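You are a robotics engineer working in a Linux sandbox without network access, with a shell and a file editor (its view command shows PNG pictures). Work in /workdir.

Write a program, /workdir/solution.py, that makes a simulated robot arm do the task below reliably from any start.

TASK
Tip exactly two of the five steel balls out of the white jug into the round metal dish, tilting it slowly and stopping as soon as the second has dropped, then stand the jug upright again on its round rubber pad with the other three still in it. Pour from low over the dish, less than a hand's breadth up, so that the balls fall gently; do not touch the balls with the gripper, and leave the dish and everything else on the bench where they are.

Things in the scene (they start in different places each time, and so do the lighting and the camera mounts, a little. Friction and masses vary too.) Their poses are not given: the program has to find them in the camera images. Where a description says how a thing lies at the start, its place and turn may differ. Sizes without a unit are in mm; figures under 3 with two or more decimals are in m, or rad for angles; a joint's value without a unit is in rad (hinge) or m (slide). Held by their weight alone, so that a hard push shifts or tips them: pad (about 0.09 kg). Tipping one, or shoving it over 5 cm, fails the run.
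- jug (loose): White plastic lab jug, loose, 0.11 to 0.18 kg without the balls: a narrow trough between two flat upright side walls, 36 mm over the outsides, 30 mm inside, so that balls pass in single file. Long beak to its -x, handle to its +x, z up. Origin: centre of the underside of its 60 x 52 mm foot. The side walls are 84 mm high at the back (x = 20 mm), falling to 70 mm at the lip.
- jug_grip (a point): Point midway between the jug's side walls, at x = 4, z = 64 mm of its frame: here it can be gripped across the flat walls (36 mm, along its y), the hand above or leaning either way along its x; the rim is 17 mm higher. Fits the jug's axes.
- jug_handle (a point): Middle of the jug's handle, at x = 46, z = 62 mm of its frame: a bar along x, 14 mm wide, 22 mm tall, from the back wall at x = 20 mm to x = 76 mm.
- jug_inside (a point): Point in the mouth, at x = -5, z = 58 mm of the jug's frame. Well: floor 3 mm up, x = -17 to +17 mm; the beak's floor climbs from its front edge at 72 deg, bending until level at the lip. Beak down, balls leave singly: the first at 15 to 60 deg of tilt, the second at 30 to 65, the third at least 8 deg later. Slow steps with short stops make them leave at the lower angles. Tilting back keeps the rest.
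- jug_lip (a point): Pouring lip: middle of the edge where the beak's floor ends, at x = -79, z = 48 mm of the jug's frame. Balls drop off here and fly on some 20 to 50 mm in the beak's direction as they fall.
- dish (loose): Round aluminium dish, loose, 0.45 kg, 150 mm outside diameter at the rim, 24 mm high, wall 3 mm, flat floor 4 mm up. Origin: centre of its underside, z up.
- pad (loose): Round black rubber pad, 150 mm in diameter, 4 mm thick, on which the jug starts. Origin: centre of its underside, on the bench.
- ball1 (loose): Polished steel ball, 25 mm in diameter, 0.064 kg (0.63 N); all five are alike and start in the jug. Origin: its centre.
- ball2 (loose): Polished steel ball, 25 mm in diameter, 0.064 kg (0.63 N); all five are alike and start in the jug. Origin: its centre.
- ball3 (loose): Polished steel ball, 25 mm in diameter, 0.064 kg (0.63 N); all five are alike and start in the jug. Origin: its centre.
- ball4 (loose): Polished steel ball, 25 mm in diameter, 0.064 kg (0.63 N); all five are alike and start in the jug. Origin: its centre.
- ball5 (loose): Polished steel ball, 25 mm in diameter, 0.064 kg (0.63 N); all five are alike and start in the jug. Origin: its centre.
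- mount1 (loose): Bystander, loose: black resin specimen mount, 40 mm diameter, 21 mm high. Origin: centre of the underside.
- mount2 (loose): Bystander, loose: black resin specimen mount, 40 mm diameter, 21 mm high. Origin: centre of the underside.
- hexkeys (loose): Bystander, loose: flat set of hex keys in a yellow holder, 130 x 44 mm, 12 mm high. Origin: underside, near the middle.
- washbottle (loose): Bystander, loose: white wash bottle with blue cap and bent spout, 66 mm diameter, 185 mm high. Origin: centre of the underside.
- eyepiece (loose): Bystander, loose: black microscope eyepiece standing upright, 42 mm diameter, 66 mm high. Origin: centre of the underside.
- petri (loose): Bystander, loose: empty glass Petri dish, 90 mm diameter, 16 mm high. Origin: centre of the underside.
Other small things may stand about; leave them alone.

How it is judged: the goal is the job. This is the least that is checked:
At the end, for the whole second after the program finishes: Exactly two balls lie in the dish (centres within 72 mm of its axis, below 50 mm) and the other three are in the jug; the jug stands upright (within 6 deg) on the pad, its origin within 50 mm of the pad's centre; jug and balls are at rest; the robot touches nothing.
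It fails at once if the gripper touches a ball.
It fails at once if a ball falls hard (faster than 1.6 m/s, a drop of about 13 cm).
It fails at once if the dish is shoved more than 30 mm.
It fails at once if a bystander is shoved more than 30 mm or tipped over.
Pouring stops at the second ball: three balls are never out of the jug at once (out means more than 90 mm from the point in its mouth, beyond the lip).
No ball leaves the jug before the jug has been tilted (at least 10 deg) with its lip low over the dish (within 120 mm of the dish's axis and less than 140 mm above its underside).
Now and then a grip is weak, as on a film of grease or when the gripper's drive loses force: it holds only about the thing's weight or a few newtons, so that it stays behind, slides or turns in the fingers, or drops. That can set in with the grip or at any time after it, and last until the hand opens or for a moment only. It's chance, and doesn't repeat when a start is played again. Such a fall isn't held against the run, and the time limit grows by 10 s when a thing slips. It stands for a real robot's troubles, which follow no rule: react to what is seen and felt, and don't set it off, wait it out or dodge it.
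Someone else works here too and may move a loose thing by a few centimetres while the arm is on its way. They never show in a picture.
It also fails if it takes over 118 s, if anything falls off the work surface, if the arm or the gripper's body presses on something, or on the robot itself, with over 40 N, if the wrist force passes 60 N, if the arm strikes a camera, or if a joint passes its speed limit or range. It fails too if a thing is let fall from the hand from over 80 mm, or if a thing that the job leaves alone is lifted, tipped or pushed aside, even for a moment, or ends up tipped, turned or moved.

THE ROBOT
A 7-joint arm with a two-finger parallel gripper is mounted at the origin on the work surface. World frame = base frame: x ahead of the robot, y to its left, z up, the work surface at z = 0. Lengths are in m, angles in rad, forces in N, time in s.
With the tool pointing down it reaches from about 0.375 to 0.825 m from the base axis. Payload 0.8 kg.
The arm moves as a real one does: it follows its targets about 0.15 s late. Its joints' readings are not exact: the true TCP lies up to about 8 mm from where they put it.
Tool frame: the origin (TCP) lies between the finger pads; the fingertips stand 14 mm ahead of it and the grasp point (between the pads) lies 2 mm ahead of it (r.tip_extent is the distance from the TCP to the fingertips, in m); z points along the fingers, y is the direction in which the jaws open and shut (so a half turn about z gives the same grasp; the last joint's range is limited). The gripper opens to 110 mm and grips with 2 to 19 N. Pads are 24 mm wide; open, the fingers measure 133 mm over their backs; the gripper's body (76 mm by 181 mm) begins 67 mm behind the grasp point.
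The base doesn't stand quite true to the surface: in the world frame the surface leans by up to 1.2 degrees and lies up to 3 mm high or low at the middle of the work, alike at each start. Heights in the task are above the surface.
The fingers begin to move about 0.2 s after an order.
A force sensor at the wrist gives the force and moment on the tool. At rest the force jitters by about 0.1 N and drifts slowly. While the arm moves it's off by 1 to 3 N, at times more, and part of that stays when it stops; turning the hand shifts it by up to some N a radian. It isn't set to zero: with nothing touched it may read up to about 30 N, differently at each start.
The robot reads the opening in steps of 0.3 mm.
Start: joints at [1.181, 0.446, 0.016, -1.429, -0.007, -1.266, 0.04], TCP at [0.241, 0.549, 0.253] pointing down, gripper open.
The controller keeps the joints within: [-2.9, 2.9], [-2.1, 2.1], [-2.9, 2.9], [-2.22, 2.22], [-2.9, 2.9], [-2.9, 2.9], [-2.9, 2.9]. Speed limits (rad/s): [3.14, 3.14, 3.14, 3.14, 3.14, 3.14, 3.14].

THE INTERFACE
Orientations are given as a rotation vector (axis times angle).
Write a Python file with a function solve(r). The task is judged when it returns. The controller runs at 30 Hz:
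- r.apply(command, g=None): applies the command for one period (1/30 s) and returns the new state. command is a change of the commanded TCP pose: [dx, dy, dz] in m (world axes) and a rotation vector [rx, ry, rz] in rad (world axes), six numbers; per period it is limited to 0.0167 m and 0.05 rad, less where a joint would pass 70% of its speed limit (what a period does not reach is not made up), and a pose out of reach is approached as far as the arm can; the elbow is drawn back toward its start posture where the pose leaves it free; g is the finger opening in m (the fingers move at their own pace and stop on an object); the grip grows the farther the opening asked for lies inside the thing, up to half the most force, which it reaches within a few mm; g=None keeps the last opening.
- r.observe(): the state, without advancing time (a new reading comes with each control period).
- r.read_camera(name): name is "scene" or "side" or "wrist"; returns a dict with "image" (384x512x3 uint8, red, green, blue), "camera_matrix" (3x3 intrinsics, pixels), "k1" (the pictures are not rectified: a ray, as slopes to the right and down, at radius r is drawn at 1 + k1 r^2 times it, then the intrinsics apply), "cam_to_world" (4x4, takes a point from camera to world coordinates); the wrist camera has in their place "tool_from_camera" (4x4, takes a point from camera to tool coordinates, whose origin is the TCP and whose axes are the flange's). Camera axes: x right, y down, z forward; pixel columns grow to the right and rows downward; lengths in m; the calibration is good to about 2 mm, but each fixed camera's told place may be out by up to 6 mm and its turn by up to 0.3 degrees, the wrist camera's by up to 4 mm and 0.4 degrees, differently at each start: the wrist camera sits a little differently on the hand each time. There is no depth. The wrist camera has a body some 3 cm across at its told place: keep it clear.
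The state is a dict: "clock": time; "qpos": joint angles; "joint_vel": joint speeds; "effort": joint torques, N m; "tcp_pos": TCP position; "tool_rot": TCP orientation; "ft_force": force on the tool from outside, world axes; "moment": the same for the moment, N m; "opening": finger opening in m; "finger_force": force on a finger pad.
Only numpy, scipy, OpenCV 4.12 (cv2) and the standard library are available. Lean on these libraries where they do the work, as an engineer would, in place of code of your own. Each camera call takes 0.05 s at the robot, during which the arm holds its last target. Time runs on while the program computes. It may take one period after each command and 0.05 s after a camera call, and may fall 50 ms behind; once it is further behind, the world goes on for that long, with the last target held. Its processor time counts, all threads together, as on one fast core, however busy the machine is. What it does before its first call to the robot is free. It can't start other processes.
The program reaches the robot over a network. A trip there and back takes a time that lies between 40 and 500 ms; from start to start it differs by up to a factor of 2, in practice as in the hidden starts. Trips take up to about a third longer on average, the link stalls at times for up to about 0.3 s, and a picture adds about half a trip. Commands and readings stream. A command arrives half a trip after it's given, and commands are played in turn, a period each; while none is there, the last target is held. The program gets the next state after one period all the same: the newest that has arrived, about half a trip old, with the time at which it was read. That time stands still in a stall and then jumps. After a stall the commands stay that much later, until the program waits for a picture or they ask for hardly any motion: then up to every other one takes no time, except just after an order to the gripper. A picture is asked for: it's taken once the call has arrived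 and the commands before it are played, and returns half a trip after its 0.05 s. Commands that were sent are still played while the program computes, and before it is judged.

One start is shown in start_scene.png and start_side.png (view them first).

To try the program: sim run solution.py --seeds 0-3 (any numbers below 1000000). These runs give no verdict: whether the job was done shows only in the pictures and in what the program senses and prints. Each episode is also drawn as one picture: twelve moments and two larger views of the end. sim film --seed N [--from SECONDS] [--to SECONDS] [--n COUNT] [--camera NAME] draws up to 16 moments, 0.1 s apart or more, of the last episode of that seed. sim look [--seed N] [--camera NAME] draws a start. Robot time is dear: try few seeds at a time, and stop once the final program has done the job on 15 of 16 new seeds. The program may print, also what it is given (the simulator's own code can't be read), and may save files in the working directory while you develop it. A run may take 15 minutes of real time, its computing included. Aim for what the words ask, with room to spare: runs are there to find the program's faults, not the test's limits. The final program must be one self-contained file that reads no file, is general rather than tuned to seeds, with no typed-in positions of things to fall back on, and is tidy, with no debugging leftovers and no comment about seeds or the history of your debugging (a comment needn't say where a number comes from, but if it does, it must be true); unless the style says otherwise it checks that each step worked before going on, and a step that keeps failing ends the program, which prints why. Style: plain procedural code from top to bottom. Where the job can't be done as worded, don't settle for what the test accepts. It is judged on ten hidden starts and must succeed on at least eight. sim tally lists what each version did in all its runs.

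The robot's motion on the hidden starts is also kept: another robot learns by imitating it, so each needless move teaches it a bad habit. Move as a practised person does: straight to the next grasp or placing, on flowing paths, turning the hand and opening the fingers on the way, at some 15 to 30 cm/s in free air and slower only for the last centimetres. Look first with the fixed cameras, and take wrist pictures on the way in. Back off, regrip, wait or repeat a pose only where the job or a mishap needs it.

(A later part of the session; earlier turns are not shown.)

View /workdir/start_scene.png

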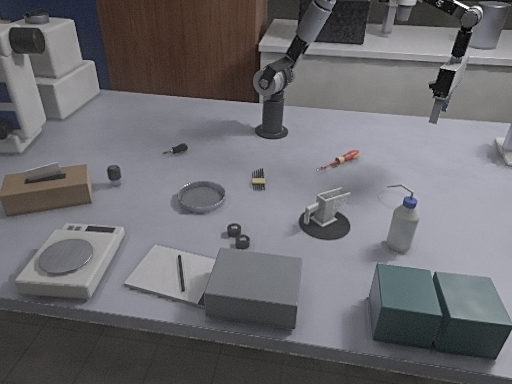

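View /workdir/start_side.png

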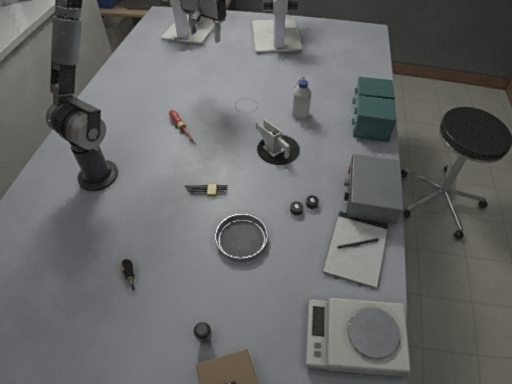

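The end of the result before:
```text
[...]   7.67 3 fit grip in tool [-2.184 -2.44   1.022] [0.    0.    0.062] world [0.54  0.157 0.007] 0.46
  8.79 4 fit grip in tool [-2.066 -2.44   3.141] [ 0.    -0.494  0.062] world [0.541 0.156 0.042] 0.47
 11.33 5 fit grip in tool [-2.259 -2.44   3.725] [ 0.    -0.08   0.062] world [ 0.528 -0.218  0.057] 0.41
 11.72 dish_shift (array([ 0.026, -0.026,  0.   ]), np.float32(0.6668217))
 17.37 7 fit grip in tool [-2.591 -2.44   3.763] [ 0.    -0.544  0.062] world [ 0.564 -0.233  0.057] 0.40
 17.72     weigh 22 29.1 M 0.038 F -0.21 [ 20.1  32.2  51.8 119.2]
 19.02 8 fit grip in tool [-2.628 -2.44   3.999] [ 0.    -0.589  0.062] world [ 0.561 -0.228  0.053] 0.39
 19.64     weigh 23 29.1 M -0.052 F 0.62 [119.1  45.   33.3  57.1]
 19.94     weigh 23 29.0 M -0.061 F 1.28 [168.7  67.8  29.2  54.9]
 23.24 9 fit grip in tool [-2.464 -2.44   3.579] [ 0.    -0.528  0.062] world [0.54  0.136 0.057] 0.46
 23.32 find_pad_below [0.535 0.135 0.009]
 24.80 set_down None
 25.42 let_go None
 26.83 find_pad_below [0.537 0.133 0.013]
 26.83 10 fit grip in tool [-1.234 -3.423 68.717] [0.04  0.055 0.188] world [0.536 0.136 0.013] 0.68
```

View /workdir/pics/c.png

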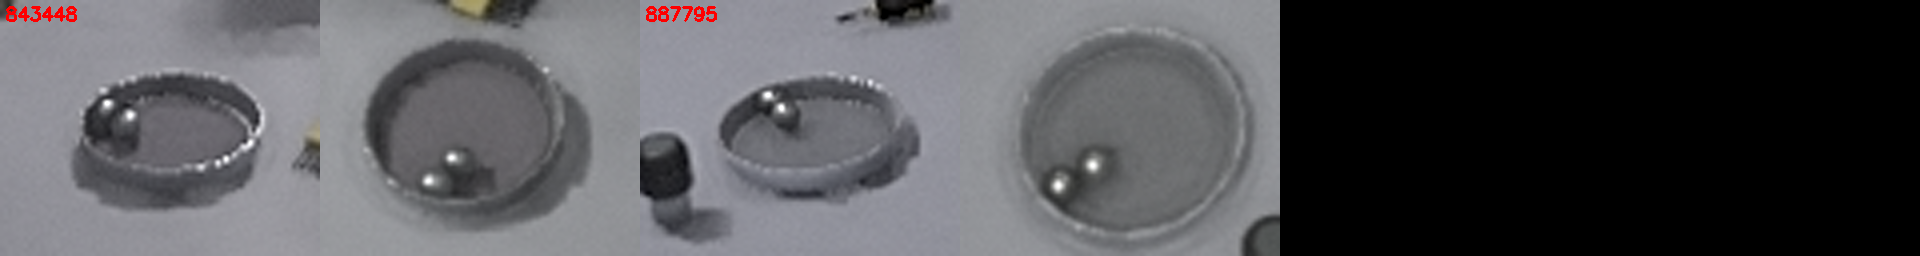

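```bash
cd /workdir && wc solution.py && cat -n solution.py | sed -n 1,420p
```

```bash
cd /workdir && cat -n solution.py | sed -n '421,$p'; sim tally
```

```text
  795  4404 34392 solution.py
     1	"""Tip two of the five steel balls from the jug into the dish and stand the jug back on its pad.
     2	
     3	The pad, the dish and the jug are found by matching their outlines to the edges in the pictures.
     4	The jug is carried low and tilted slowly about its lip. The wrist sensor weighs it, which counts
     5	the balls, and the wrist camera checks at each stop that it has not slipped in the fingers.
     6	
     7	The top two balls tend to give way together, and their tumble can carry a third along if the jug
     8	stays tilted that far. So the last degrees are covered in small tips, easing back after each.
     9	
    10	Poses are 4x4 matrices; "hold" is the jug's pose in the tool frame.
    11	"""
    12	import itertools
    13	
    14	import cv2
    15	import numpy as np
    16	from scipy import optimize
    17	from scipy.spatial.transform import Rotation
    18	
    19	PERIOD = 1 / 30
    20	UP = np.array([0.0, 0.0, 1.0])
    21	FIXED_CAMERAS = ("scene", "side")
    22	
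    23	# The things
    24	DISC_RADIUS = 0.075                         # of both the pad and the dish
    25	PAD_HEIGHT, DISH_HEIGHT = 0.004, 0.024
    26	JUG_WIDTH = 0.036
    27	LIP = np.array([-0.079, 0.0, 0.048])        # in the jug's frame
    28	FOOT_ENDS = np.array([[-0.030, 0.0, 0.0], [0.030, 0.0, 0.0]])
    29	BALL_WEIGHT = 0.63
    30	WANTED = 2
    31	
    32	# Grasping and carrying
    33	GRIP = np.array([-0.004, 0.0, 0.055])       # a little above the centre of mass, so the jug hangs upright
    34	FINGERS_DOWN = np.diag([1.0, -1.0, -1.0])   # tool axes in the jug's frame, camera over the handle
    35	OPEN, SHUT = 0.105, 0.028
    36	FIRM_GRIP = 7.0                             # N on a pad
    37	STANDOFF = 0.075                            # of the hand above its grasp, for looking
    38	CLEARANCE = 0.041                           # of the foot above the bench: over the low things, yet a short fall
    39	CARRY_HEIGHT = 0.054                        # likewise while travelling, so that a dropped jug clears the fingers
    40	SLIP = (0.004, np.radians(5))               # a shift or turn in the fingers that counts as a slip
    41	BAD_SLIP = (0.014, np.radians(14))          # ... and one that calls for a new grasp
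    42	MAX_GRASPS = 5
    43	
    44	# Pouring
    45	POUR_BEARING = np.radians(80)               # of the handle from straight outwards; keeps the wrist within reach
    46	LIP_SHORT = 0.030                           # the lip stays this far short of the dish's centre
    47	SAFE_TILT = np.radians(29)                  # the lower three balls stay in, even when jostled
    48	FIRST_TIP, LAST_TIP = np.radians([35, 70])
    49	TIP_GROWTH = np.radians([2.5, 1.5])         # from tip to tip, with no ball out and with one out
    50	MOST_EASING = np.radians(13)
    51	TILT_TIME, TIP_TIME, EASING_TIME = 5.0, 0.5, 0.36
    52	
    53	# Weighing
    54	BALL_ARM = 0.165                            # from the force sensor to the top balls, along the tool
    55	TILT_MOMENT = 1.55                          # N m per sine of tilt, of the hand with a full jug
    56	BATCH = 6                                   # readings to a weighing
    57	
    58	# Least outline scores that count as a sighting
    59	DISC_SEEN, PAD_SEEN_BELOW, DISH_SEEN_AGAIN = 0.25, 0.35, 0.35
    60	JUG_SEEN_AFAR, JUG_GLIMPSED, JUG_SEEN_BELOW = 0.30, 0.33, 0.52
    61	JUG_GRIPPED, JUG_SEEN_HELD = 0.30, 0.20
    62	
    63	
    64	class GiveUp(Exception):
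    65	    """A step has failed for good."""
    66	
    67	
    68	# ---------------------------------------------------------------- geometry
    69	
    70	def pose(position=(0, 0, 0), rotation=np.eye(3)):
    71	    T = np.eye(4)
    72	    T[:3, :3], T[:3, 3] = rotation, position
    73	    return T
    74	
    75	
    76	def turn(x=0.0, y=0.0, z=0.0):
    77	    return Rotation.from_rotvec([x, y, z]).as_matrix()
    78	
    79	
    80	def turn_between(A, B):
    81	    """Rotation vector, in the parent's axes, that takes pose A to pose B."""
    82	    return Rotation.from_matrix(B[:3, :3] @ A[:3, :3].T).as_rotvec()
    83	
    84	
    85	def transform(T, points):
    86	    return points @ T[:3, :3].T + T[:3, 3]
    87	
    88	
    89	def raised(T, height):
    90	    return pose(height * UP) @ T
    91	
    92	
    93	def heading(T):
    94	    return np.arctan2(T[1, 0], T[0, 0])
    95	
    96	
    97	def blend(A, B, u):
    98	    return pose((1 - u) * A[:3, 3] + u * B[:3, 3], turn(*(u * turn_between(A, B))) @ A[:3, :3])
    99	
   100	
   101	def ease(time, duration):
   102	    """Progress from 0 to 1: a smooth start, a steady speed if there is time, a smooth stop."""
   103	    ramp = min(0.6, duration / 2)
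   104	
   105	    def covered(t):
   106	        t = max(t, 0.0)
   107	        return t - ramp / 2 if t > ramp else t / 2 - ramp / (2 * np.pi) * np.sin(np.pi * t / ramp)
   108	
   109	    return (covered(time) - covered(time - duration + ramp)) / (duration - ramp)
   110	
   111	
   112	def tool_pose(state):
   113	    return pose(state["tcp_pos"], turn(*state["tool_rot"]))
   114	
   115	
   116	# ---------------------------------------------------------------- pictures
   117	
   118	def look(arm, name):
   119	    """Take a picture; the view holds its log brightness and the camera's pose in the world."""
   120	    shot = arm["robot"].read_camera(name)
   121	    tool = tool_pose(arm["robot"].observe())
   122	    grey = cv2.cvtColor(shot["image"], cv2.COLOR_RGB2GRAY).astype(np.float32)
   123	    camera = tool @ shot["tool_from_camera"] if name == "wrist" else shot["cam_to_world"]
   124	    return {"grey": np.log(grey + 20), "K": shot["camera_matrix"], "k1": shot["k1"],
   125	            "camera": camera, "tool": tool}
   126	
   127	
   128	def project(view, points):
   129	    local = transform(np.linalg.inv(view["camera"]), points)
   130	    depth = np.maximum(local[..., 2], 1e-3)
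   131	    x, y = local[..., 0] / depth, local[..., 1] / depth
   132	    scale = 1 + view["k1"] * np.minimum(x * x + y * y, 1.5)
   133	    K = view["K"]
   134	    return np.stack([K[0, 0] * scale * x + K[0, 2], K[1, 1] * scale * y + K[1, 2]], -1)
   135	
   136	
   137	def sample(image, view, points):
   138	    return cv2.remap(image, project(view, points).astype(np.float32), None, cv2.INTER_LINEAR)
   139	
   140	
   141	def edge_directions(grey):
   142	    """Brightness gradients as complex numbers, of length near 1 on any clear edge."""
   143	    smooth = cv2.GaussianBlur(grey, (0, 0), 0.7)
   144	    gradient = (cv2.Sobel(smooth, cv2.CV_32F, 1, 0) + 1j * cv2.Sobel(smooth, cv2.CV_32F, 0, 1)) / 8
   145	    return gradient / np.sqrt(np.abs(gradient) ** 2 + 0.02 ** 2)
   146	
   147	
   148	def channels(field):
   149	    return np.dstack([field.real, field.imag]).astype(np.float32)
   150	
   151	
   152	def plan_grid(centre, reach, cell=0.002):
   153	    """Points of a level square about centre."""
   154	    steps = np.arange(-round(reach / cell), round(reach / cell) + 1) * cell
   155	    return centre + np.stack(np.meshgrid(steps, steps, [0.0]), -1)[:, :, 0]
   156	
   157	
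   158	def plan_edges(view, grid, dark):
   159	    """Edges as seen from above on the grid; only a dark thing's edges keep their sign."""
   160	    edges = edge_directions(sample(view["grey"], view, grid))
   161	    return channels(edges if dark else edges ** 2)
   162	
   163	
   164	def disc_scores(view, grid, dark):
   165	    """How well a disc's outline matches the picture, for each grid point as its centre."""
   166	    points = plan_grid(np.zeros(3), DISC_RADIUS + 0.008)
   167	    spokes = points[..., 0] + 1j * points[..., 1]
   168	    ring = np.exp(-0.5 * ((np.abs(spokes) - DISC_RADIUS + (0 if dark else 0.001)) / 0.002) ** 2)
   169	    kernel = channels(np.exp((1j if dark else 2j) * np.angle(spokes)) * ring / ring.sum())
   170	    edges = plan_edges(view, grid, dark)
   171	    return sum(cv2.filter2D(edges[..., i], -1, kernel[..., i]) for i in range(2))
   172	
   173	
   174	def best_point(grid, scores):
   175	    index = np.unravel_index(scores.argmax(), scores.shape)
   176	    return grid[index], scores[index]
   177	
   178	
   179	def find_disc(views, name, height, dark, taken=None):
   180	    """The disc's top centre as each fixed camera sees it, anywhere within the arm's reach."""
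   181	    grid = plan_grid(np.array([0.5, 0.0, height]), 0.55)
   182	    radius = np.hypot(grid[..., 0], grid[..., 1])
   183	    allowed = (radius > 0.3) & (radius < 0.8)
   184	    if taken is not None:
   185	        allowed &= np.linalg.norm(grid - taken, axis=-1) > 2 * DISC_RADIUS - 0.01
   186	    scores = [disc_scores(view, grid, dark) for view in views]
   187	    agreed = np.mean([cv2.dilate(s, np.ones((11, 11))) for s in scores], axis=0)
   188	    centre, score = best_point(grid, agreed * allowed)
   189	    if score < DISC_SEEN:
   190	        raise GiveUp(f"the {name} is not to be seen")
   191	    near = np.linalg.norm(grid - centre, axis=-1) < 0.03
   192	    return np.array([best_point(grid, s * near)[0] for s in scores])
   193	
   194	
   195	def triangulate(views, points):
   196	    """The point nearest to the cameras' rays through the points that each of them saw."""
   197	    rays = [p - view["camera"][:3, 3] for view, p in zip(views, points)]
   198	    across = [np.eye(3) - np.outer(ray, ray) / (ray @ ray) for ray in rays]
   199	    return np.linalg.solve(sum(across), sum(a @ p for a, p in zip(across, points)))
   200	
   201	
   202	def find_pad_below(view, guess):
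   203	    """The pad's top centre in a wrist picture, its height told by its size, or None."""
   204	    found = []
   205	    for rise in np.arange(-0.010, 0.0161, 0.002):
   206	        grid = plan_grid(guess + rise * UP, DISC_RADIUS + 0.075)
   207	        near = np.linalg.norm((grid - guess)[..., :2], axis=-1) < 0.07
   208	        found.append(best_point(grid, disc_scores(view, grid, dark=True) * near))
   209	    centre, score = max(found, key=lambda point: point[1])
   210	    return centre if score > PAD_SEEN_BELOW else None
   211	
   212	
   213	def dish_shift(before, now, centre):
   214	    """How far the dish has moved between two pictures of a fixed camera, and the match's quality."""
   215	    patch = plan_grid(centre, DISC_RADIUS + 0.007)
   216	    on_dish = np.linalg.norm(patch - centre, axis=-1) < DISC_RADIUS + 0.006
   217	    template = plan_edges(before, patch, dark=False) * on_dish[..., None]
   218	    edges = plan_edges(now, plan_grid(centre, DISC_RADIUS + 0.067), dark=False)
   219	    scores = cv2.matchTemplate(edges, template, cv2.TM_CCORR) / (template ** 2).sum()
   220	    return best_point(plan_grid(np.zeros(3), 0.06), scores)
   221	
   222	
   223	# ---------------------------------------------------------------- the jug's outline
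   224	
   225	def jug_model():
   226	    """Points, directions and rounding radii along the jug's edges, and boxes that can hide them."""
   227	    edges = [((18.7, -14.5, 84.8), (18.7, 14.5, 84.8), 2.1), ((72, -4, 68.5), (72, 4, 68.5), 3),
   228	             ((-79, -15, 48), (-79, 15, 48), 0)]
   229	    for s in (-1, 1):
   230	        edges += [((16.7, 16.6 * s, 84.5), (-79, 16.6 * s, 68.3), 2.1),   # rim
   231	                  ((20, 18 * s, 6), (20, 18 * s, 78), 0),                 # back corner
   232	                  ((24, 4 * s, 68.5), (72, 4 * s, 68.5), 3),              # handle
   233	                  ((24, 4 * s, 56), (62, 4 * s, 56), 3),
   234	                  ((-30, 26 * s, 4), (30, 26 * s, 4), 0),                 # foot
   235	                  ((30 * s, -26, 4), (30 * s, 26, 4), 0)]
   236	    rows = []
   237	    for start, end, radius in edges:
   238	        along = np.subtract(end, start)
   239	        length = np.linalg.norm(along)
   240	        count = max(2, int(length / 4))
   241	        for u, side in itertools.product((np.arange(count) + 0.5) / count, {radius, -radius}):
   242	            rows.append(np.r_[(start + u * along) / 1000, along / length, side / 1000])
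   243	    boxes = np.array([[[-20, -17.5, 4], [19.5, 17.5, 76]], [[-78, -17, 49], [-20, -15, 66]],
   244	                      [[-78, 15, 49], [-20, 17, 66]], [[-50, -17, 38], [-20, 17, 46]],
   245	                      [[20, -5.8, 54.2], [73.8, 5.8, 70.3]]]) / 1000
   246	    rows = np.array(rows)
   247	    return rows[:, :3], rows[:, 3:6], rows[:, 6:], boxes
   248	
   249	
   250	JUG_MODEL = jug_model()
   251	
   252	
   253	def jug_outline(view, jug):
   254	    """The jug's visible edge points, in its frame, and weights that score an edge field at them."""
   255	    points, along, radius, boxes = JUG_MODEL
   256	    eye = transform(np.linalg.inv(jug), view["camera"][:3, 3])
   257	    across = np.cross(eye - points, along)
   258	    span = np.linalg.norm(across, axis=1)
   259	    points = points + radius * across / span[:, None]
   260	    ends = (boxes - points[:, None, None]) / (eye - points + 1e-12)[:, None, None]
   261	    enter, leave = ends.min(2).max(2), ends.max(2).min(2)
   262	    seen = ~((enter < leave) & (leave > 0)).any(1)
   263	    points, along, span = points[seen], along[seen], span[seen]
   264	    step = project(view, transform(jug, points + 0.001 * along)) - project(view, transform(jug, points))
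   265	    normals = -np.exp(2j * np.arctan2(step[:, 1], step[:, 0]))
   266	    share = span / np.linalg.norm(eye - points, axis=1)
   267	    return points, channels(normals * share / share.sum()).ravel()
   268	
   269	
   270	def edge_field(view, blur):
   271	    if "edges" not in view:
   272	        view["edges"] = channels(edge_directions(view["grey"]) ** 2)
   273	    return cv2.GaussianBlur(view["edges"], (0, 0), blur)
   274	
   275	
   276	def outline_scores(view, jugs, shifts, blur):
   277	    """Score of each of the jug poses (rows) moved by each of the shifts (columns)."""
   278	    field = edge_field(view, blur)
   279	    scores = []
   280	    for jug in jugs:
   281	        points, weights = jug_outline(view, jug)
   282	        found = sample(field, view, transform(jug, points) + shifts[:, None])
   283	        scores.append(found.reshape(len(shifts), -1) @ weights)
   284	    return np.array(scores)
   285	
   286	
   287	def best_pose(jugs, shifts, scores):
   288	    row, column = np.unravel_index(scores.argmax(), scores.shape)
   289	    return pose(shifts[column]) @ jugs[row], scores[row, column]
   290	
   291	
   292	def refine_jug(view, jug, free):
   293	    """Climb to the best match; free lists which of x, y, z, roll, pitch, yaw may change."""
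   294	    def nudged(start, values):
   295	        change = values @ np.eye(6)[free]
   296	        return start @ pose(change[:3] / 1000, turn(*np.radians(change[3:])))
   297	
   298	    def misfit(values, start, field, points, weights):
   299	        return -sample(field, view, transform(nudged(start, values), points)[None]).ravel() @ weights
   300	
   301	    for blur in (3.0, 1.2):
   302	        simplex = blur * np.eye(len(free) + 1, len(free), -1)
   303	        fit = optimize.minimize(misfit, simplex[0], (jug, edge_field(view, blur), *jug_outline(view, jug)),
   304	                                "Nelder-Mead", options={"initial_simplex": simplex, "xatol": 0.1, "fatol": 1e-3})
   305	        jug = nudged(jug, fit.x)
   306	    return jug, -fit.fun
   307	
   308	
   309	def find_jug(views, centres, reach):
   310	    """The upright jug in the fixed cameras, near the point that each of them has in centres."""
   311	    shifts = plan_grid(np.zeros(3), reach, 0.004).reshape(-1, 3)
   312	    turns = [turn(z=yaw) for yaw in np.radians(np.arange(-180, 180, 6))]
   313	    scores = np.mean([outline_scores(view, [pose(centre, R) for R in turns], shifts, 0.9)
   314	                      for view, centre in zip(views, centres)], axis=0)
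   315	    jug, score = best_pose([pose(np.mean(centres, axis=0), R) for R in turns], shifts, scores)
   316	    if score < JUG_SEEN_AFAR:
   317	        raise GiveUp("no upright jug is to be seen")
   318	    return jug
   319	
   320	
   321	def find_jug_below(view, guess):
   322	    """The standing jug in a wrist picture and its score: near the guess, else farther off, else leaning."""
   323	    for reach, degrees in ((0.015, 9), (0.06, 30)):
   324	        shifts = plan_grid(np.zeros(3), reach, 0.003).reshape(-1, 3)
   325	        jugs = [guess @ pose(rotation=turn(z=yaw)) for yaw in np.radians(np.arange(-degrees, degrees + 1, 3))]
   326	        jug, _ = best_pose(jugs, shifts, outline_scores(view, jugs, shifts, 3.0))
   327	        jug, score = refine_jug(view, jug, [0, 1, 5])
   328	        if score > JUG_SEEN_BELOW:
   329	            return jug, score
   330	    return refine_jug(view, jug, [0, 1, 2, 3, 4, 5])
   331	
   332	
   333	def find_hold(view, hold):
   334	    """The jug's pose between the fingers, where it can only slide and pitch, or None if it is not there."""
   335	    expected = view["tool"] @ hold
   336	    unmoved = outline_scores(view, [expected], np.zeros((1, 3)), 1.2)[0, 0]
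   337	    jug, score = refine_jug(view, expected, [0, 2, 4])
   338	    if score < JUG_GRIPPED:
   339	        x, z = np.meshgrid(np.arange(-0.03, 0.031, 0.003), np.arange(-0.042, 0.007, 0.003))
   340	        shifts = np.c_[x.ravel(), z.ravel()] @ expected[:3, [0, 2]].T
   341	        jugs = [expected @ pose(GRIP, turn(y=pitch)) @ pose(-GRIP) for pitch in np.radians(np.arange(-32, 45, 4))]
   342	        other, _ = best_pose(jugs, shifts, outline_scores(view, jugs, shifts, 4.0))
   343	        jug, score = max((jug, score), refine_jug(view, other, [0, 2, 4]), key=lambda fit: fit[1])
   344	    moved = np.linalg.inv(view["tool"]) @ jug
   345	    if score > max(JUG_GRIPPED, 1.3 * unmoved) and np.linalg.norm(transform(moved, GRIP)) < 0.042:
   346	        return moved
   347	    return hold if unmoved > JUG_SEEN_HELD else None
   348	
   349	
   350	def differs(hold, other, limits):
   351	    shift = np.linalg.norm(transform(hold, GRIP) - transform(other, GRIP))
   352	    return shift > limits[0] or np.linalg.norm(turn_between(other, hold)) > limits[1]
   353	
   354	
   355	# ---------------------------------------------------------------- moving and feeling
   356	
   357	def command(arm, target, opening=None):
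   358	    """Send one period's step to the target pose; the readings are kept in arm["states"]."""
   359	    step = np.r_[target[:3, 3] - arm["target"][:3, 3], turn_between(arm["target"], target)]
   360	    state = arm["robot"].apply(step, opening)
   361	    arm["target"] = target
   362	    if state["clock"] > arm["states"][-1]["clock"]:
   363	        arm["states"].append(state)
   364	
   365	
   366	def follow(arm, path, duration, opening=None, alarm=None):
   367	    """Follow path(time). Brakes and returns False if the alarm goes off."""
   368	    time, pace, alarmed = 0.0, 1.0, False
   369	    while time < duration and pace > 0:
   370	        time += pace * PERIOD
   371	        command(arm, path(min(time, duration)), opening)
   372	        alarmed = alarmed or bool(alarm and alarm())
   373	        pace -= 0.2 * alarmed
   374	    return not alarmed
   375	
   376	
   377	def travel_time(A, B, speed):
   378	    """At the given cruising speed, but long enough for a gentle start and for the hand's turn."""
   379	    distance = np.linalg.norm(B[:3, 3] - A[:3, 3])
   380	    cruise = max(distance / speed, np.linalg.norm(turn_between(A, B)) / 1.1)
   381	    return max(0.3, min(cruise + 0.6, 2 * cruise), 3.0 * np.sqrt(distance))
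   382	
   383	
   384	def go(arm, goal, speed, alarm=None):
   385	    start = arm["target"]
   386	    duration = travel_time(start, goal, speed)
   387	    return follow(arm, lambda t: blend(start, goal, ease(t, duration)), duration, alarm=alarm)
   388	
   389	
   390	def resync(arm):
   391	    """At rest: if the arm could not do all that it was told, go on from where it is."""
   392	    actual = tool_pose(arm["robot"].observe())
   393	    if (np.linalg.norm(actual[:3, 3] - arm["target"][:3, 3]) > 0.008
   394	            or np.linalg.norm(turn_between(actual, arm["target"])) > np.radians(1.5)):
   395	        arm["target"] = actual
   396	
   397	
   398	def wait_until(arm, done, limit, opening=None):
   399	    for _ in range(round(limit / PERIOD)):
   400	        command(arm, arm["target"], opening)
   401	        if done():
   402	            return True
   403	    return False
   404	
   405	
   406	def recent(arm, key, count=4):
   407	    return np.array([state[key] for state in arm["states"][-count:]])
   408	
   409	
   410	def lift_force(arm, count=4):
   411	    return recent(arm, "ft_force", count)[:, 2].mean()
   412	
   413	
   414	def grip_is_firm(arm):
   415	    return recent(arm, "finger_force", 3).max() > FIRM_GRIP and abs(recent(arm, "opening", 1)[0] - JUG_WIDTH) < 0.003
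   416	
   417	
   418	def load_alarm(arm):
   419	    """An alarm for carrying: the grip fades, or the jug's weight leaves the hand."""
   420	    was_firm, force = grip_is_firm(arm), arm["robot"].observe()["ft_force"][2]
```

```text
   421	    first = len(arm["states"])
   422	
   423	    def alarm():
   424	        unloaded = len(arm["states"]) > first + BATCH and lift_force(arm, BATCH) > force + 2.5
   425	        return unloaded or was_firm and not grip_is_firm(arm)
   426	
   427	    return alarm
   428	
   429	
   430	# ---------------------------------------------------------------- counting the balls
   431	
   432	def weighing(states, yaw, grasp, moving):
   433	    """Grasp number, the hand's tilt, moment about the tilt axis, vertical force, and whether moving."""
   434	    level = turn(z=yaw)
   435	    tilts = np.arcsin([tool_pose(state)[:3, 2] @ level[:, 0] for state in states])
   436	    moments = np.array([state["moment"] @ level[:, 1] for state in states]) - TILT_MOMENT * np.sin(tilts)
   437	    return grasp, tilts.mean(), np.median(moments), np.median([state["ft_force"][2] for state in states]), moving
   438	
   439	
   440	def steady_states(arm, yaw):
   441	    """Fresh readings, once the arm and the balls have come to rest."""
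   442	    first = len(arm["states"])
   443	
   444	    def steady():
   445	        moments = recent(arm, "moment", BATCH) @ turn(z=yaw)[:, 1]
   446	        return len(arm["states"]) >= first + BATCH + 2 and np.ptp(moments) < 0.03
   447	
   448	    wait_until(arm, steady, 1.5)
   449	    return arm["states"][-BATCH:]
   450	
   451	
   452	def poured_misfits(weighings):
   453	    """Chi-square of the weighings if none, one, two or three balls have left the jug.
   454	
   455	    A ball that leaves takes its weight off the force and, with the hand leaning, off the moment.
   456	    Every choice of when the balls left is tried, allowing for the sensor's unknown offsets, its
   457	    drift with tilt, its noise in motion, and the balls' settling in the jug.
   458	    """
   459	    grasp, tilt, moment, force, moving = np.array(weighings).T
   460	    count = len(tilt)
   461	    sine, cosine = np.sin(tilt), np.cos(tilt)
   462	    same_grasp = grasp[:, None] == grasp
   463	    apart = np.abs(np.arange(count)[:, None] - np.arange(count))
   464	    moment_spread = (np.diag(np.where(moving, 0.012, 0.007) ** 2) + 0.009 ** 2 * np.exp(-apart / 15) + same_grasp
   465	                     + (0.25 ** 2 + 0.025 ** 2 * same_grasp) * np.outer(sine, sine)
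   466	                     + 0.015 ** 2 * np.exp(-0.5 * ((tilt[:, None] - tilt) / 0.25) ** 2))
   467	    force_spread = (0.12 ** 2 * np.eye(count) + 0.18 ** 2 * np.exp(-apart / 1.5) + 30 ** 2 * same_grasp
   468	                    + np.outer(tilt, tilt))
   469	    moment_trust, force_trust = np.linalg.inv(moment_spread), np.linalg.inv(force_spread)
   470	
   471	    chances = np.flatnonzero(np.maximum.accumulate(tilt) > np.radians(10))
   472	    pairs = np.array(list(itertools.combinations_with_replacement(chances, 2)))
   473	    misfits = []
   474	    for leavings, doubt in ((pairs[:1, :0], 0), (chances[:, None], 4), (pairs, 8), (pairs[:, [0, 1, 1]], 25)):
   475	        lost = BALL_WEIGHT * (np.arange(count) >= leavings[:, :, None]).sum(1)
   476	        moment_error = moment + lost * (BALL_ARM * sine - 0.008 * cosine)
   477	        force_error = force - force[0] - lost
   478	        misfit = (moment_error @ moment_trust * moment_error + force_error @ force_trust * force_error).sum(1)
   479	        misfits.append(misfit.min() + doubt)
   480	    return np.array(misfits)
   481	
   482	
   483	def count_poured(arm, bench, grasp):
   484	    """Weigh the jug at rest and count the balls poured; unless the answer is clear, let them settle first."""
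   485	    yaw, earlier = bench["pour yaw"], None
   486	    for _ in range(5):
   487	        latest = weighing(steady_states(arm, yaw), yaw, grasp, False)
   488	        misfits = poured_misfits(bench["weighings"] + [latest])
   489	        poured = int(misfits.argmin())
   490	        clear = poured == 0 or misfits[:WANTED].min() > misfits[WANTED:].min() + 12
   491	        if clear or earlier is not None and abs(latest[2] - earlier[2]) < 0.008:
   492	            break
   493	        earlier = latest
   494	    bench["weighings"].append(latest)
   495	    return poured
   496	
   497	
   498	# ---------------------------------------------------------------- the steps of the job
   499	
   500	def grasp_pose(jug):
   501	    return jug @ pose(GRIP, FINGERS_DOWN)
   502	
   503	
   504	def jug_under(hand, bench):
   505	    """An upright jug right under the hand, at the pad's height."""
   506	    return pose(np.r_[hand[:2, 3], bench["pad"][2]], turn(z=heading(hand))) @ pose(GRIP * [-1, 0, 0])
   507	
   508	
   509	def foot_height(jug):
   510	    return transform(jug, FOOT_ENDS)[:, 2].min()
   511	
   512	
   513	def is_upright(jug):
   514	    return jug[2, 2] > np.cos(np.radians(5))
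   515	
   516	
   517	def is_on_pad(jug, bench):
   518	    return np.linalg.norm((jug[:3, 3] - bench["pad"])[:2]) < 0.03 and is_upright(jug)
   519	
   520	
   521	def survey(arm):
   522	    """Find the pad, the dish and the jug with the fixed cameras. Returns the jug and notes on the bench."""
   523	    views = [look(arm, name) for name in FIXED_CAMERAS]
   524	    pads = find_disc(views, "pad", PAD_HEIGHT, dark=True)
   525	    dishes = find_disc(views, "dish", DISH_HEIGHT, dark=False, taken=pads[0])
   526	    pad, dish = np.r_[triangulate(views, pads)[:2], PAD_HEIGHT], triangulate(views, dishes)
   527	    jug = pose(pad - pads.mean(axis=0)) @ find_jug(views, pads, 0.04)
   528	
   529	    side = np.sign(np.cross(dish, pad)[2])          # pour from the pad's side of the dish
   530	    yaw = np.arctan2(dish[1], dish[0]) + side * POUR_BEARING
   531	    hidden = [(view["camera"][:3, 3] - dish) @ turn(z=yaw)[:, 0] for view in views]
   532	    dish_views = [(FIXED_CAMERAS[i], views[i], dishes[i]) for i in np.argsort(hidden)]
   533	    return jug, {"pad": pad, "camera errors": pads - pad, "dish": dish[:2], "dish views": dish_views,
   534	                 "pour yaw": yaw, "level": None, "weighings": [], "poured": 0, "trouble": None}
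   535	
   536	
   537	def go_above(arm, jug):
   538	    """Sweep to the looking pose over the jug, staying high until the hand is nearly there."""
   539	    start, goal = arm["target"], raised(grasp_pose(jug), STANDOFF)
   540	    duration = travel_time(start, goal, 0.29)
   541	    drop = max(start[2, 3] - goal[2, 3], 0.0)
   542	
   543	    def path(t):
   544	        u = ease(t, duration)
   545	        return raised(blend(start, goal, u), drop * (u - u ** 3))
   546	
   547	    follow(arm, path, duration, OPEN)
   548	
   549	
   550	def locate_jug(arm, bench, guess):
   551	    """The standing jug as seen from above. If it is not under the hand, go to where it seems to be."""
   552	    for _ in range(3):
   553	        view = look(arm, "wrist")
   554	        resync(arm)
   555	        pad = find_pad_below(view, bench["pad"])
   556	        if pad is not None:
   557	            guess = raised(guess, pad[2] - guess[2, 3])
   558	            bench["pad"][:2] = pad[:2]
   559	        jug, score = find_jug_below(view, guess)
   560	        if score > JUG_SEEN_BELOW:
   561	            return jug
   562	        if score < JUG_GLIMPSED:
   563	            views = [look(arm, name) for name in FIXED_CAMERAS]
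   564	            jug = find_jug(views, guess[:3, 3] + bench["camera errors"], 0.10)
   565	        guess = jug_under(grasp_pose(jug), bench)
   566	        go_above(arm, guess)
   567	    raise GiveUp("the jug is not standing under the hand")
   568	
   569	
   570	def locate_dish(arm, bench):
   571	    """Where the dish now stands on the bench, or None if no fixed camera sees it."""
   572	    for name, before, centre in bench["dish views"]:
   573	        shift, score = dish_shift(before, look(arm, name), centre)
   574	        if score > DISH_SEEN_AGAIN:
   575	            return np.r_[bench["dish"], bench["level"]] + shift
   576	    return None
   577	
   578	
   579	def take_jug(arm, jug):
   580	    """Go down and grip the jug. Returns the hold, or None if the grip is not sound."""
   581	    arm["empty force"], arm["slips"] = arm["robot"].observe()["ft_force"][2], 0
   582	    start, goal = arm["target"], grasp_pose(jug)
   583	    duration = travel_time(start, goal, 0.16)
   584	
   585	    def path(t):
   586	        across = ease(t, 0.65 * duration)           # line up before the fingertips reach the rim
   587	        return raised(blend(start, goal, across), (start[2, 3] - goal[2, 3]) * (across - ease(t, duration)))
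   588	
   589	    if not follow(arm, path, duration, alarm=lambda: lift_force(arm, 2) > arm["empty force"] + 6):
   590	        return None
   591	    if not wait_until(arm, lambda: grip_is_firm(arm), 2.0, SHUT):
   592	        return None
   593	    view = look(arm, "wrist")
   594	    held, score = refine_jug(view, view["tool"] @ np.linalg.inv(goal) @ jug, [0, 1, 2, 5])
   595	    hold = np.linalg.inv(view["tool"]) @ held
   596	    return hold if score > JUG_GRIPPED and np.linalg.norm(transform(hold, GRIP)) < 0.015 else None
   597	
   598	
   599	def check_hold(arm):
   600	    """Look at the jug in the hand and follow it if it has slipped. True if the grip is fit to go on with."""
   601	    arm["view"] = look(arm, "wrist")
   602	    state = arm["robot"].observe()
   603	    hold = find_hold(arm["view"], arm["hold"])
   604	    weight_felt = state["ft_force"][2] < arm["empty force"] - 2.0
   605	    if state["opening"] < JUG_WIDTH - 0.003 or hold is None and not weight_felt:
   606	        print("The jug has left the hand.")
   607	        arm["hold"] = None
   608	        return False
   609	    if hold is not None and differs(hold, arm["hold"], SLIP):
   610	        print("The jug has slipped in the fingers.")
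   611	        arm["hold"] = hold
   612	        arm["slips"] += 1
   613	    return (state["finger_force"] > FIRM_GRIP and arm["slips"] < 2
   614	            and not differs(arm["hold"], arm["first hold"], BAD_SLIP))
   615	
   616	
   617	def carry(arm, goal):
   618	    """Right the jug about its lip and, in the same movement, carry it to the goal. False if alarmed."""
   619	    to_tool = np.linalg.inv(arm["hold"])
   620	    start = arm["target"] @ arm["hold"]
   621	    level = turn(z=heading(start))
   622	    upright = pose(np.r_[(transform(start, LIP) - level @ LIP)[:2], goal[2, 3]], level)
   623	    tilt = abs(np.arcsin(start[2, 0]))
   624	    righting = max(0.5, 1.6 * np.sqrt(tilt))
   625	    delay, travel = min(1.2 * tilt, 0.55 * righting), travel_time(upright, goal, 0.25)
   626	
   627	    def path(t):
   628	        righted = blend(start @ pose(LIP), upright @ pose(LIP), ease(t, righting)) @ pose(-LIP)
   629	        return blend(upright, goal, ease(t - delay, travel)) @ np.linalg.inv(upright) @ righted @ to_tool
   630	
   631	    return follow(arm, path, max(righting, delay + travel), alarm=load_alarm(arm))
   632	
   633	
   634	def pouring_pose(dish, yaw, tilt):
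   635	    """The jug's pose at a tilt: its lip over the dish, sinking as far as the foot's clearance allows."""
   636	    rotation = turn(z=yaw) @ turn(y=-tilt)
   637	    height = CLEARANCE + (turn(y=-min(tilt, SAFE_TILT)) @ (LIP - FOOT_ENDS[0]))[2]
   638	    return pose(dish + turn(z=yaw) @ [LIP_SHORT, 0, height] - rotation @ LIP, rotation)
   639	
   640	
   641	def tilt_jug(arm, dish, yaw, start, legs):
   642	    """Tilt from start through the legs, each a tilt and the time to it, easing out any offset on the way."""
   643	    to_tool = np.linalg.inv(arm["hold"])
   644	    offset = arm["target"] @ np.linalg.inv(pouring_pose(dish, yaw, start) @ to_tool)
   645	    tilts, times = np.r_[start, [leg[0] for leg in legs]], [leg[1] for leg in legs]
   646	    begins = np.cumsum(times) - times
   647	
   648	    def path(t):
   649	        tilt = start + np.diff(tilts) @ [ease(t - begin, time) for begin, time in zip(begins, times)]
   650	        tool = pouring_pose(dish, yaw, tilt) @ to_tool
   651	        return blend(offset @ tool, tool, ease(t, min(times[0], 1.5)))
   652	
   653	    follow(arm, path, sum(times))
   654	
   655	
   656	def pour(arm, bench, grasp):
   657	    """Carry the jug to the dish and tilt it until the second ball is out or the grip fails."""
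   658	    yaw = bench["pour yaw"]
   659	    for _ in range(3):
   660	        beside_dish = pouring_pose(np.r_[bench["dish"], bench["level"]], yaw, 0.0)
   661	        arrived = carry(arm, raised(beside_dish, CARRY_HEIGHT - CLEARANCE))
   662	        if not check_hold(arm):
   663	            return
   664	        if arrived:
   665	            break
   666	    dish = locate_dish(arm, bench)
   667	    if dish is None or not arrived:
   668	        bench["trouble"] = "the jug could not be brought to the dish"
   669	        return
   670	
   671	    first = len(arm["states"])
   672	    tilt_jug(arm, dish, yaw, 0.0, [(SAFE_TILT, TILT_TIME)])
   673	    tilting = [weighing(arm["states"][i:i + BATCH], yaw, grasp, True)
   674	               for i in range(first, len(arm["states"]) - BATCH, BATCH)]
   675	    rest, tips_made = SAFE_TILT, [0] * WANTED
   676	    while True:
   677	        sound = check_hold(arm)
   678	        if arm["hold"] is None or foot_height(arm["target"] @ arm["hold"]) < bench["level"] + 0.025:
   679	            return                                  # it may be leaning on something, which would upset the count
   680	        bench["weighings"] += tilting
   681	        tilting = []
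   682	        poured = bench["poured"] = count_poured(arm, bench, grasp)
   683	        if poured > WANTED:
   684	            bench["trouble"] = "the jug has lost the weight of three balls"
   685	        if poured >= WANTED or not sound:
   686	            return
   687	        resync(arm)
   688	        tip = FIRST_TIP + tips_made[poured] * TIP_GROWTH[poured]
   689	        if tip > LAST_TIP:
   690	            bench["trouble"] = "two balls had not left the jug at the steepest tilt"
   691	            return
   692	        start, rest = rest, max(SAFE_TILT, tip - MOST_EASING)
   693	        tilt_jug(arm, dish, yaw, start, [(tip, TIP_TIME), (rest, EASING_TIME)])
   694	        tips_made[poured] += 1
   695	
   696	
   697	def set_down(arm, spot):
   698	    """Lower the jug to the spot until the surface is felt to carry it."""
   699	    def supported():
   700	        return lift_force(arm, 3) > arm["empty force"] - 1.0
   701	
   702	    go(arm, raised(spot @ np.linalg.inv(arm["hold"]), -0.001), 0.08)
   703	    for _ in range(7):
   704	        if wait_until(arm, supported, 0.8):
   705	            return
   706	        go(arm, raised(arm["target"], -0.002), 0.02)
   707	    raise GiveUp("nothing is felt under the jug")
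   708	
   709	
   710	def put_back(arm, bench):
   711	    """Stand the jug on its pad, unless it has left the hand or has slid down to the bench."""
   712	    for _ in range(4):
   713	        if arm["hold"] is None:
   714	            return
   715	        jug = arm["target"] @ arm["hold"]
   716	        if foot_height(jug) < bench["pad"][2] + 0.006:
   717	            return
   718	        if np.linalg.norm((jug[:3, 3] - bench["pad"])[:2]) < 0.045 and jug[2, 2] > 0.9:
   719	            pad = find_pad_below(arm["view"], bench["pad"])
   720	            if pad is not None:
   721	                bench["pad"][:2] = pad[:2]
   722	            set_down(arm, pose(bench["pad"], turn(z=heading(jug))))
   723	            return
   724	        carry(arm, pose(np.r_[bench["pad"][:2], bench["level"] + CARRY_HEIGHT], turn(z=bench["jug yaw"])))
   725	        check_hold(arm)
   726	    raise GiveUp("the jug could not be brought back to its pad")
   727	
   728	
   729	def let_go(arm):
   730	    if not wait_until(arm, lambda: recent(arm, "opening", 1)[0] > JUG_WIDTH + 0.008, 2.0, OPEN):
   731	        raise GiveUp("the fingers do not open")
   732	
   733	
   734	def lift(arm, bench):
   735	    """Raise the gripped jug to its clearance. The first grasp tells the bench's height in the arm's own terms."""
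   736	    foot = foot_height(arm["target"] @ arm["hold"])
   737	    if bench["level"] is None:
   738	        bench["pad"][2], bench["level"] = foot, foot - PAD_HEIGHT
   739	    go(arm, raised(arm["target"], bench["level"] + CLEARANCE - foot), 0.12)
   740	
   741	
   742	def withdraw(arm, bench):
   743	    """Draw the open hand up to look at the jug; if it was dropped, over the place where it was last felt."""
   744	    jug = jug_under(arm["target"], bench)
   745	    go(arm, raised(grasp_pose(jug), STANDOFF), 0.18)
   746	    if arm["first hold"] is not None and arm["hold"] is None:
   747	        held = [s for s in arm["states"] if abs(s["opening"] - JUG_WIDTH) < 0.003 and s["finger_force"] > 0.5]
   748	        jug = jug_under(tool_pose(held[-1]), bench)
   749	        go_above(arm, jug)
   750	    return jug
   751	
   752	
   753	def do_job(arm):
   754	    jug, bench = survey(arm)
   755	    go_above(arm, jug)
   756	    jug = locate_jug(arm, bench, jug)
   757	    bench["jug yaw"] = heading(jug)
   758	
   759	    for grasp in range(MAX_GRASPS):
   760	        arm["hold"] = arm["first hold"] = take_jug(arm, jug)
   761	        if arm["hold"] is None:
   762	            print("The grip is not sound.")
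   763	        else:
   764	            lift(arm, bench)
   765	            if check_hold(arm) and bench["poured"] < WANTED:
   766	                pour(arm, bench, grasp)
   767	            put_back(arm, bench)
   768	        let_go(arm)
   769	
   770	        # With work still to do and the jug standing between the fingers, take it again from there.
   771	        if arm["hold"] is not None and not bench["trouble"]:
   772	            jug = arm["target"] @ arm["hold"]
   773	            if is_upright(jug) and (bench["poured"] < WANTED or not is_on_pad(jug, bench)):
   774	                jug = jug_under(grasp_pose(jug), bench)
   775	                continue
   776	
   777	        jug = withdraw(arm, bench)
   778	        if bench["trouble"]:
   779	            raise GiveUp(bench["trouble"])
   780	        jug = locate_jug(arm, bench, jug)
   781	        if bench["poured"] == WANTED and is_on_pad(jug, bench):
   782	            print("Two balls are poured and the jug stands on its pad.")
   783	            return
   784	        if bench["level"] is not None:
   785	            jug = raised(jug, min(0.0, bench["pad"][2] - foot_height(jug)))
   786	    raise GiveUp(f"the job was not done in {MAX_GRASPS} grasps")
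   787	
   788	
   789	def solve(r):
   790	    state = r.observe()
   791	    arm = {"robot": r, "target": tool_pose(state), "states": [state]}
   792	    try:
   793	        do_job(arm)
   794	    except GiveUp as reason:
   795	        print(f"Stopped: {reason}.")
versions 1-3: 32 runs
version 4, dev.py: 8 runs, on seeds 0-7; peak wrist force 6 N, highest fall 36 mm, largest shift of a thing to be left alone 0 mm
version 5, dev.py: 6 runs, on seeds 0-5; peak wrist force 10 N, highest fall 44 mm, largest shift of a thing to be left alone 0 mm
version 6, devA.py: 1 runs, on seeds 10; peak wrist force 10 N, highest fall 43 mm, largest shift of a thing to be left alone 0 mm
version 7, devB.py: 1 runs, on seeds 11; peak wrist force 14 N, highest fall 32 mm, largest shift of a thing to be left alone 0 mm
version 8, dev.py: 6 runs, on seeds 10-15; peak wrist force 14 N, highest fall 43 mm, largest shift of a thing to be left alone 0 mm
version 9, devB.py: 1 runs, on seeds 16; peak wrist force 8 N, highest fall 34 mm, largest shift of a thing to be left alone 0 mm
version 10, devC.py: 1 runs, on seeds 17; peak wrist force 10 N, highest fall 29 mm, largest shift of a thing to be left alone 0 mm
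version 11, devD.py: 1 runs, on seeds 18; peak wrist force 30 N, highest fall 35 mm, largest shift of a thing to be left alone 0 mm
version 12, devD.py: 1 runs, on seeds 18; peak wrist force 5 N, highest fall 34 mm, largest shift of a thing to be left alone 0 mm
version 13, dev.py: 8 runs, on seeds 20-27; peak wrist force 16 N, highest fall 36 mm, largest shift of a thing to be left alone 0 mm
version 14, devD.py: 1 runs, on seeds 18; peak wrist force 6 N, highest fall 33 mm, largest shift of a thing to be left alone 0 mm
version 15, dev.py: 1 runs, on seeds 19; peak wrist force 15 N, highest fall 32 mm, largest shift of a thing to be left alone 0 mm
The program as it stands hasn't run.
```

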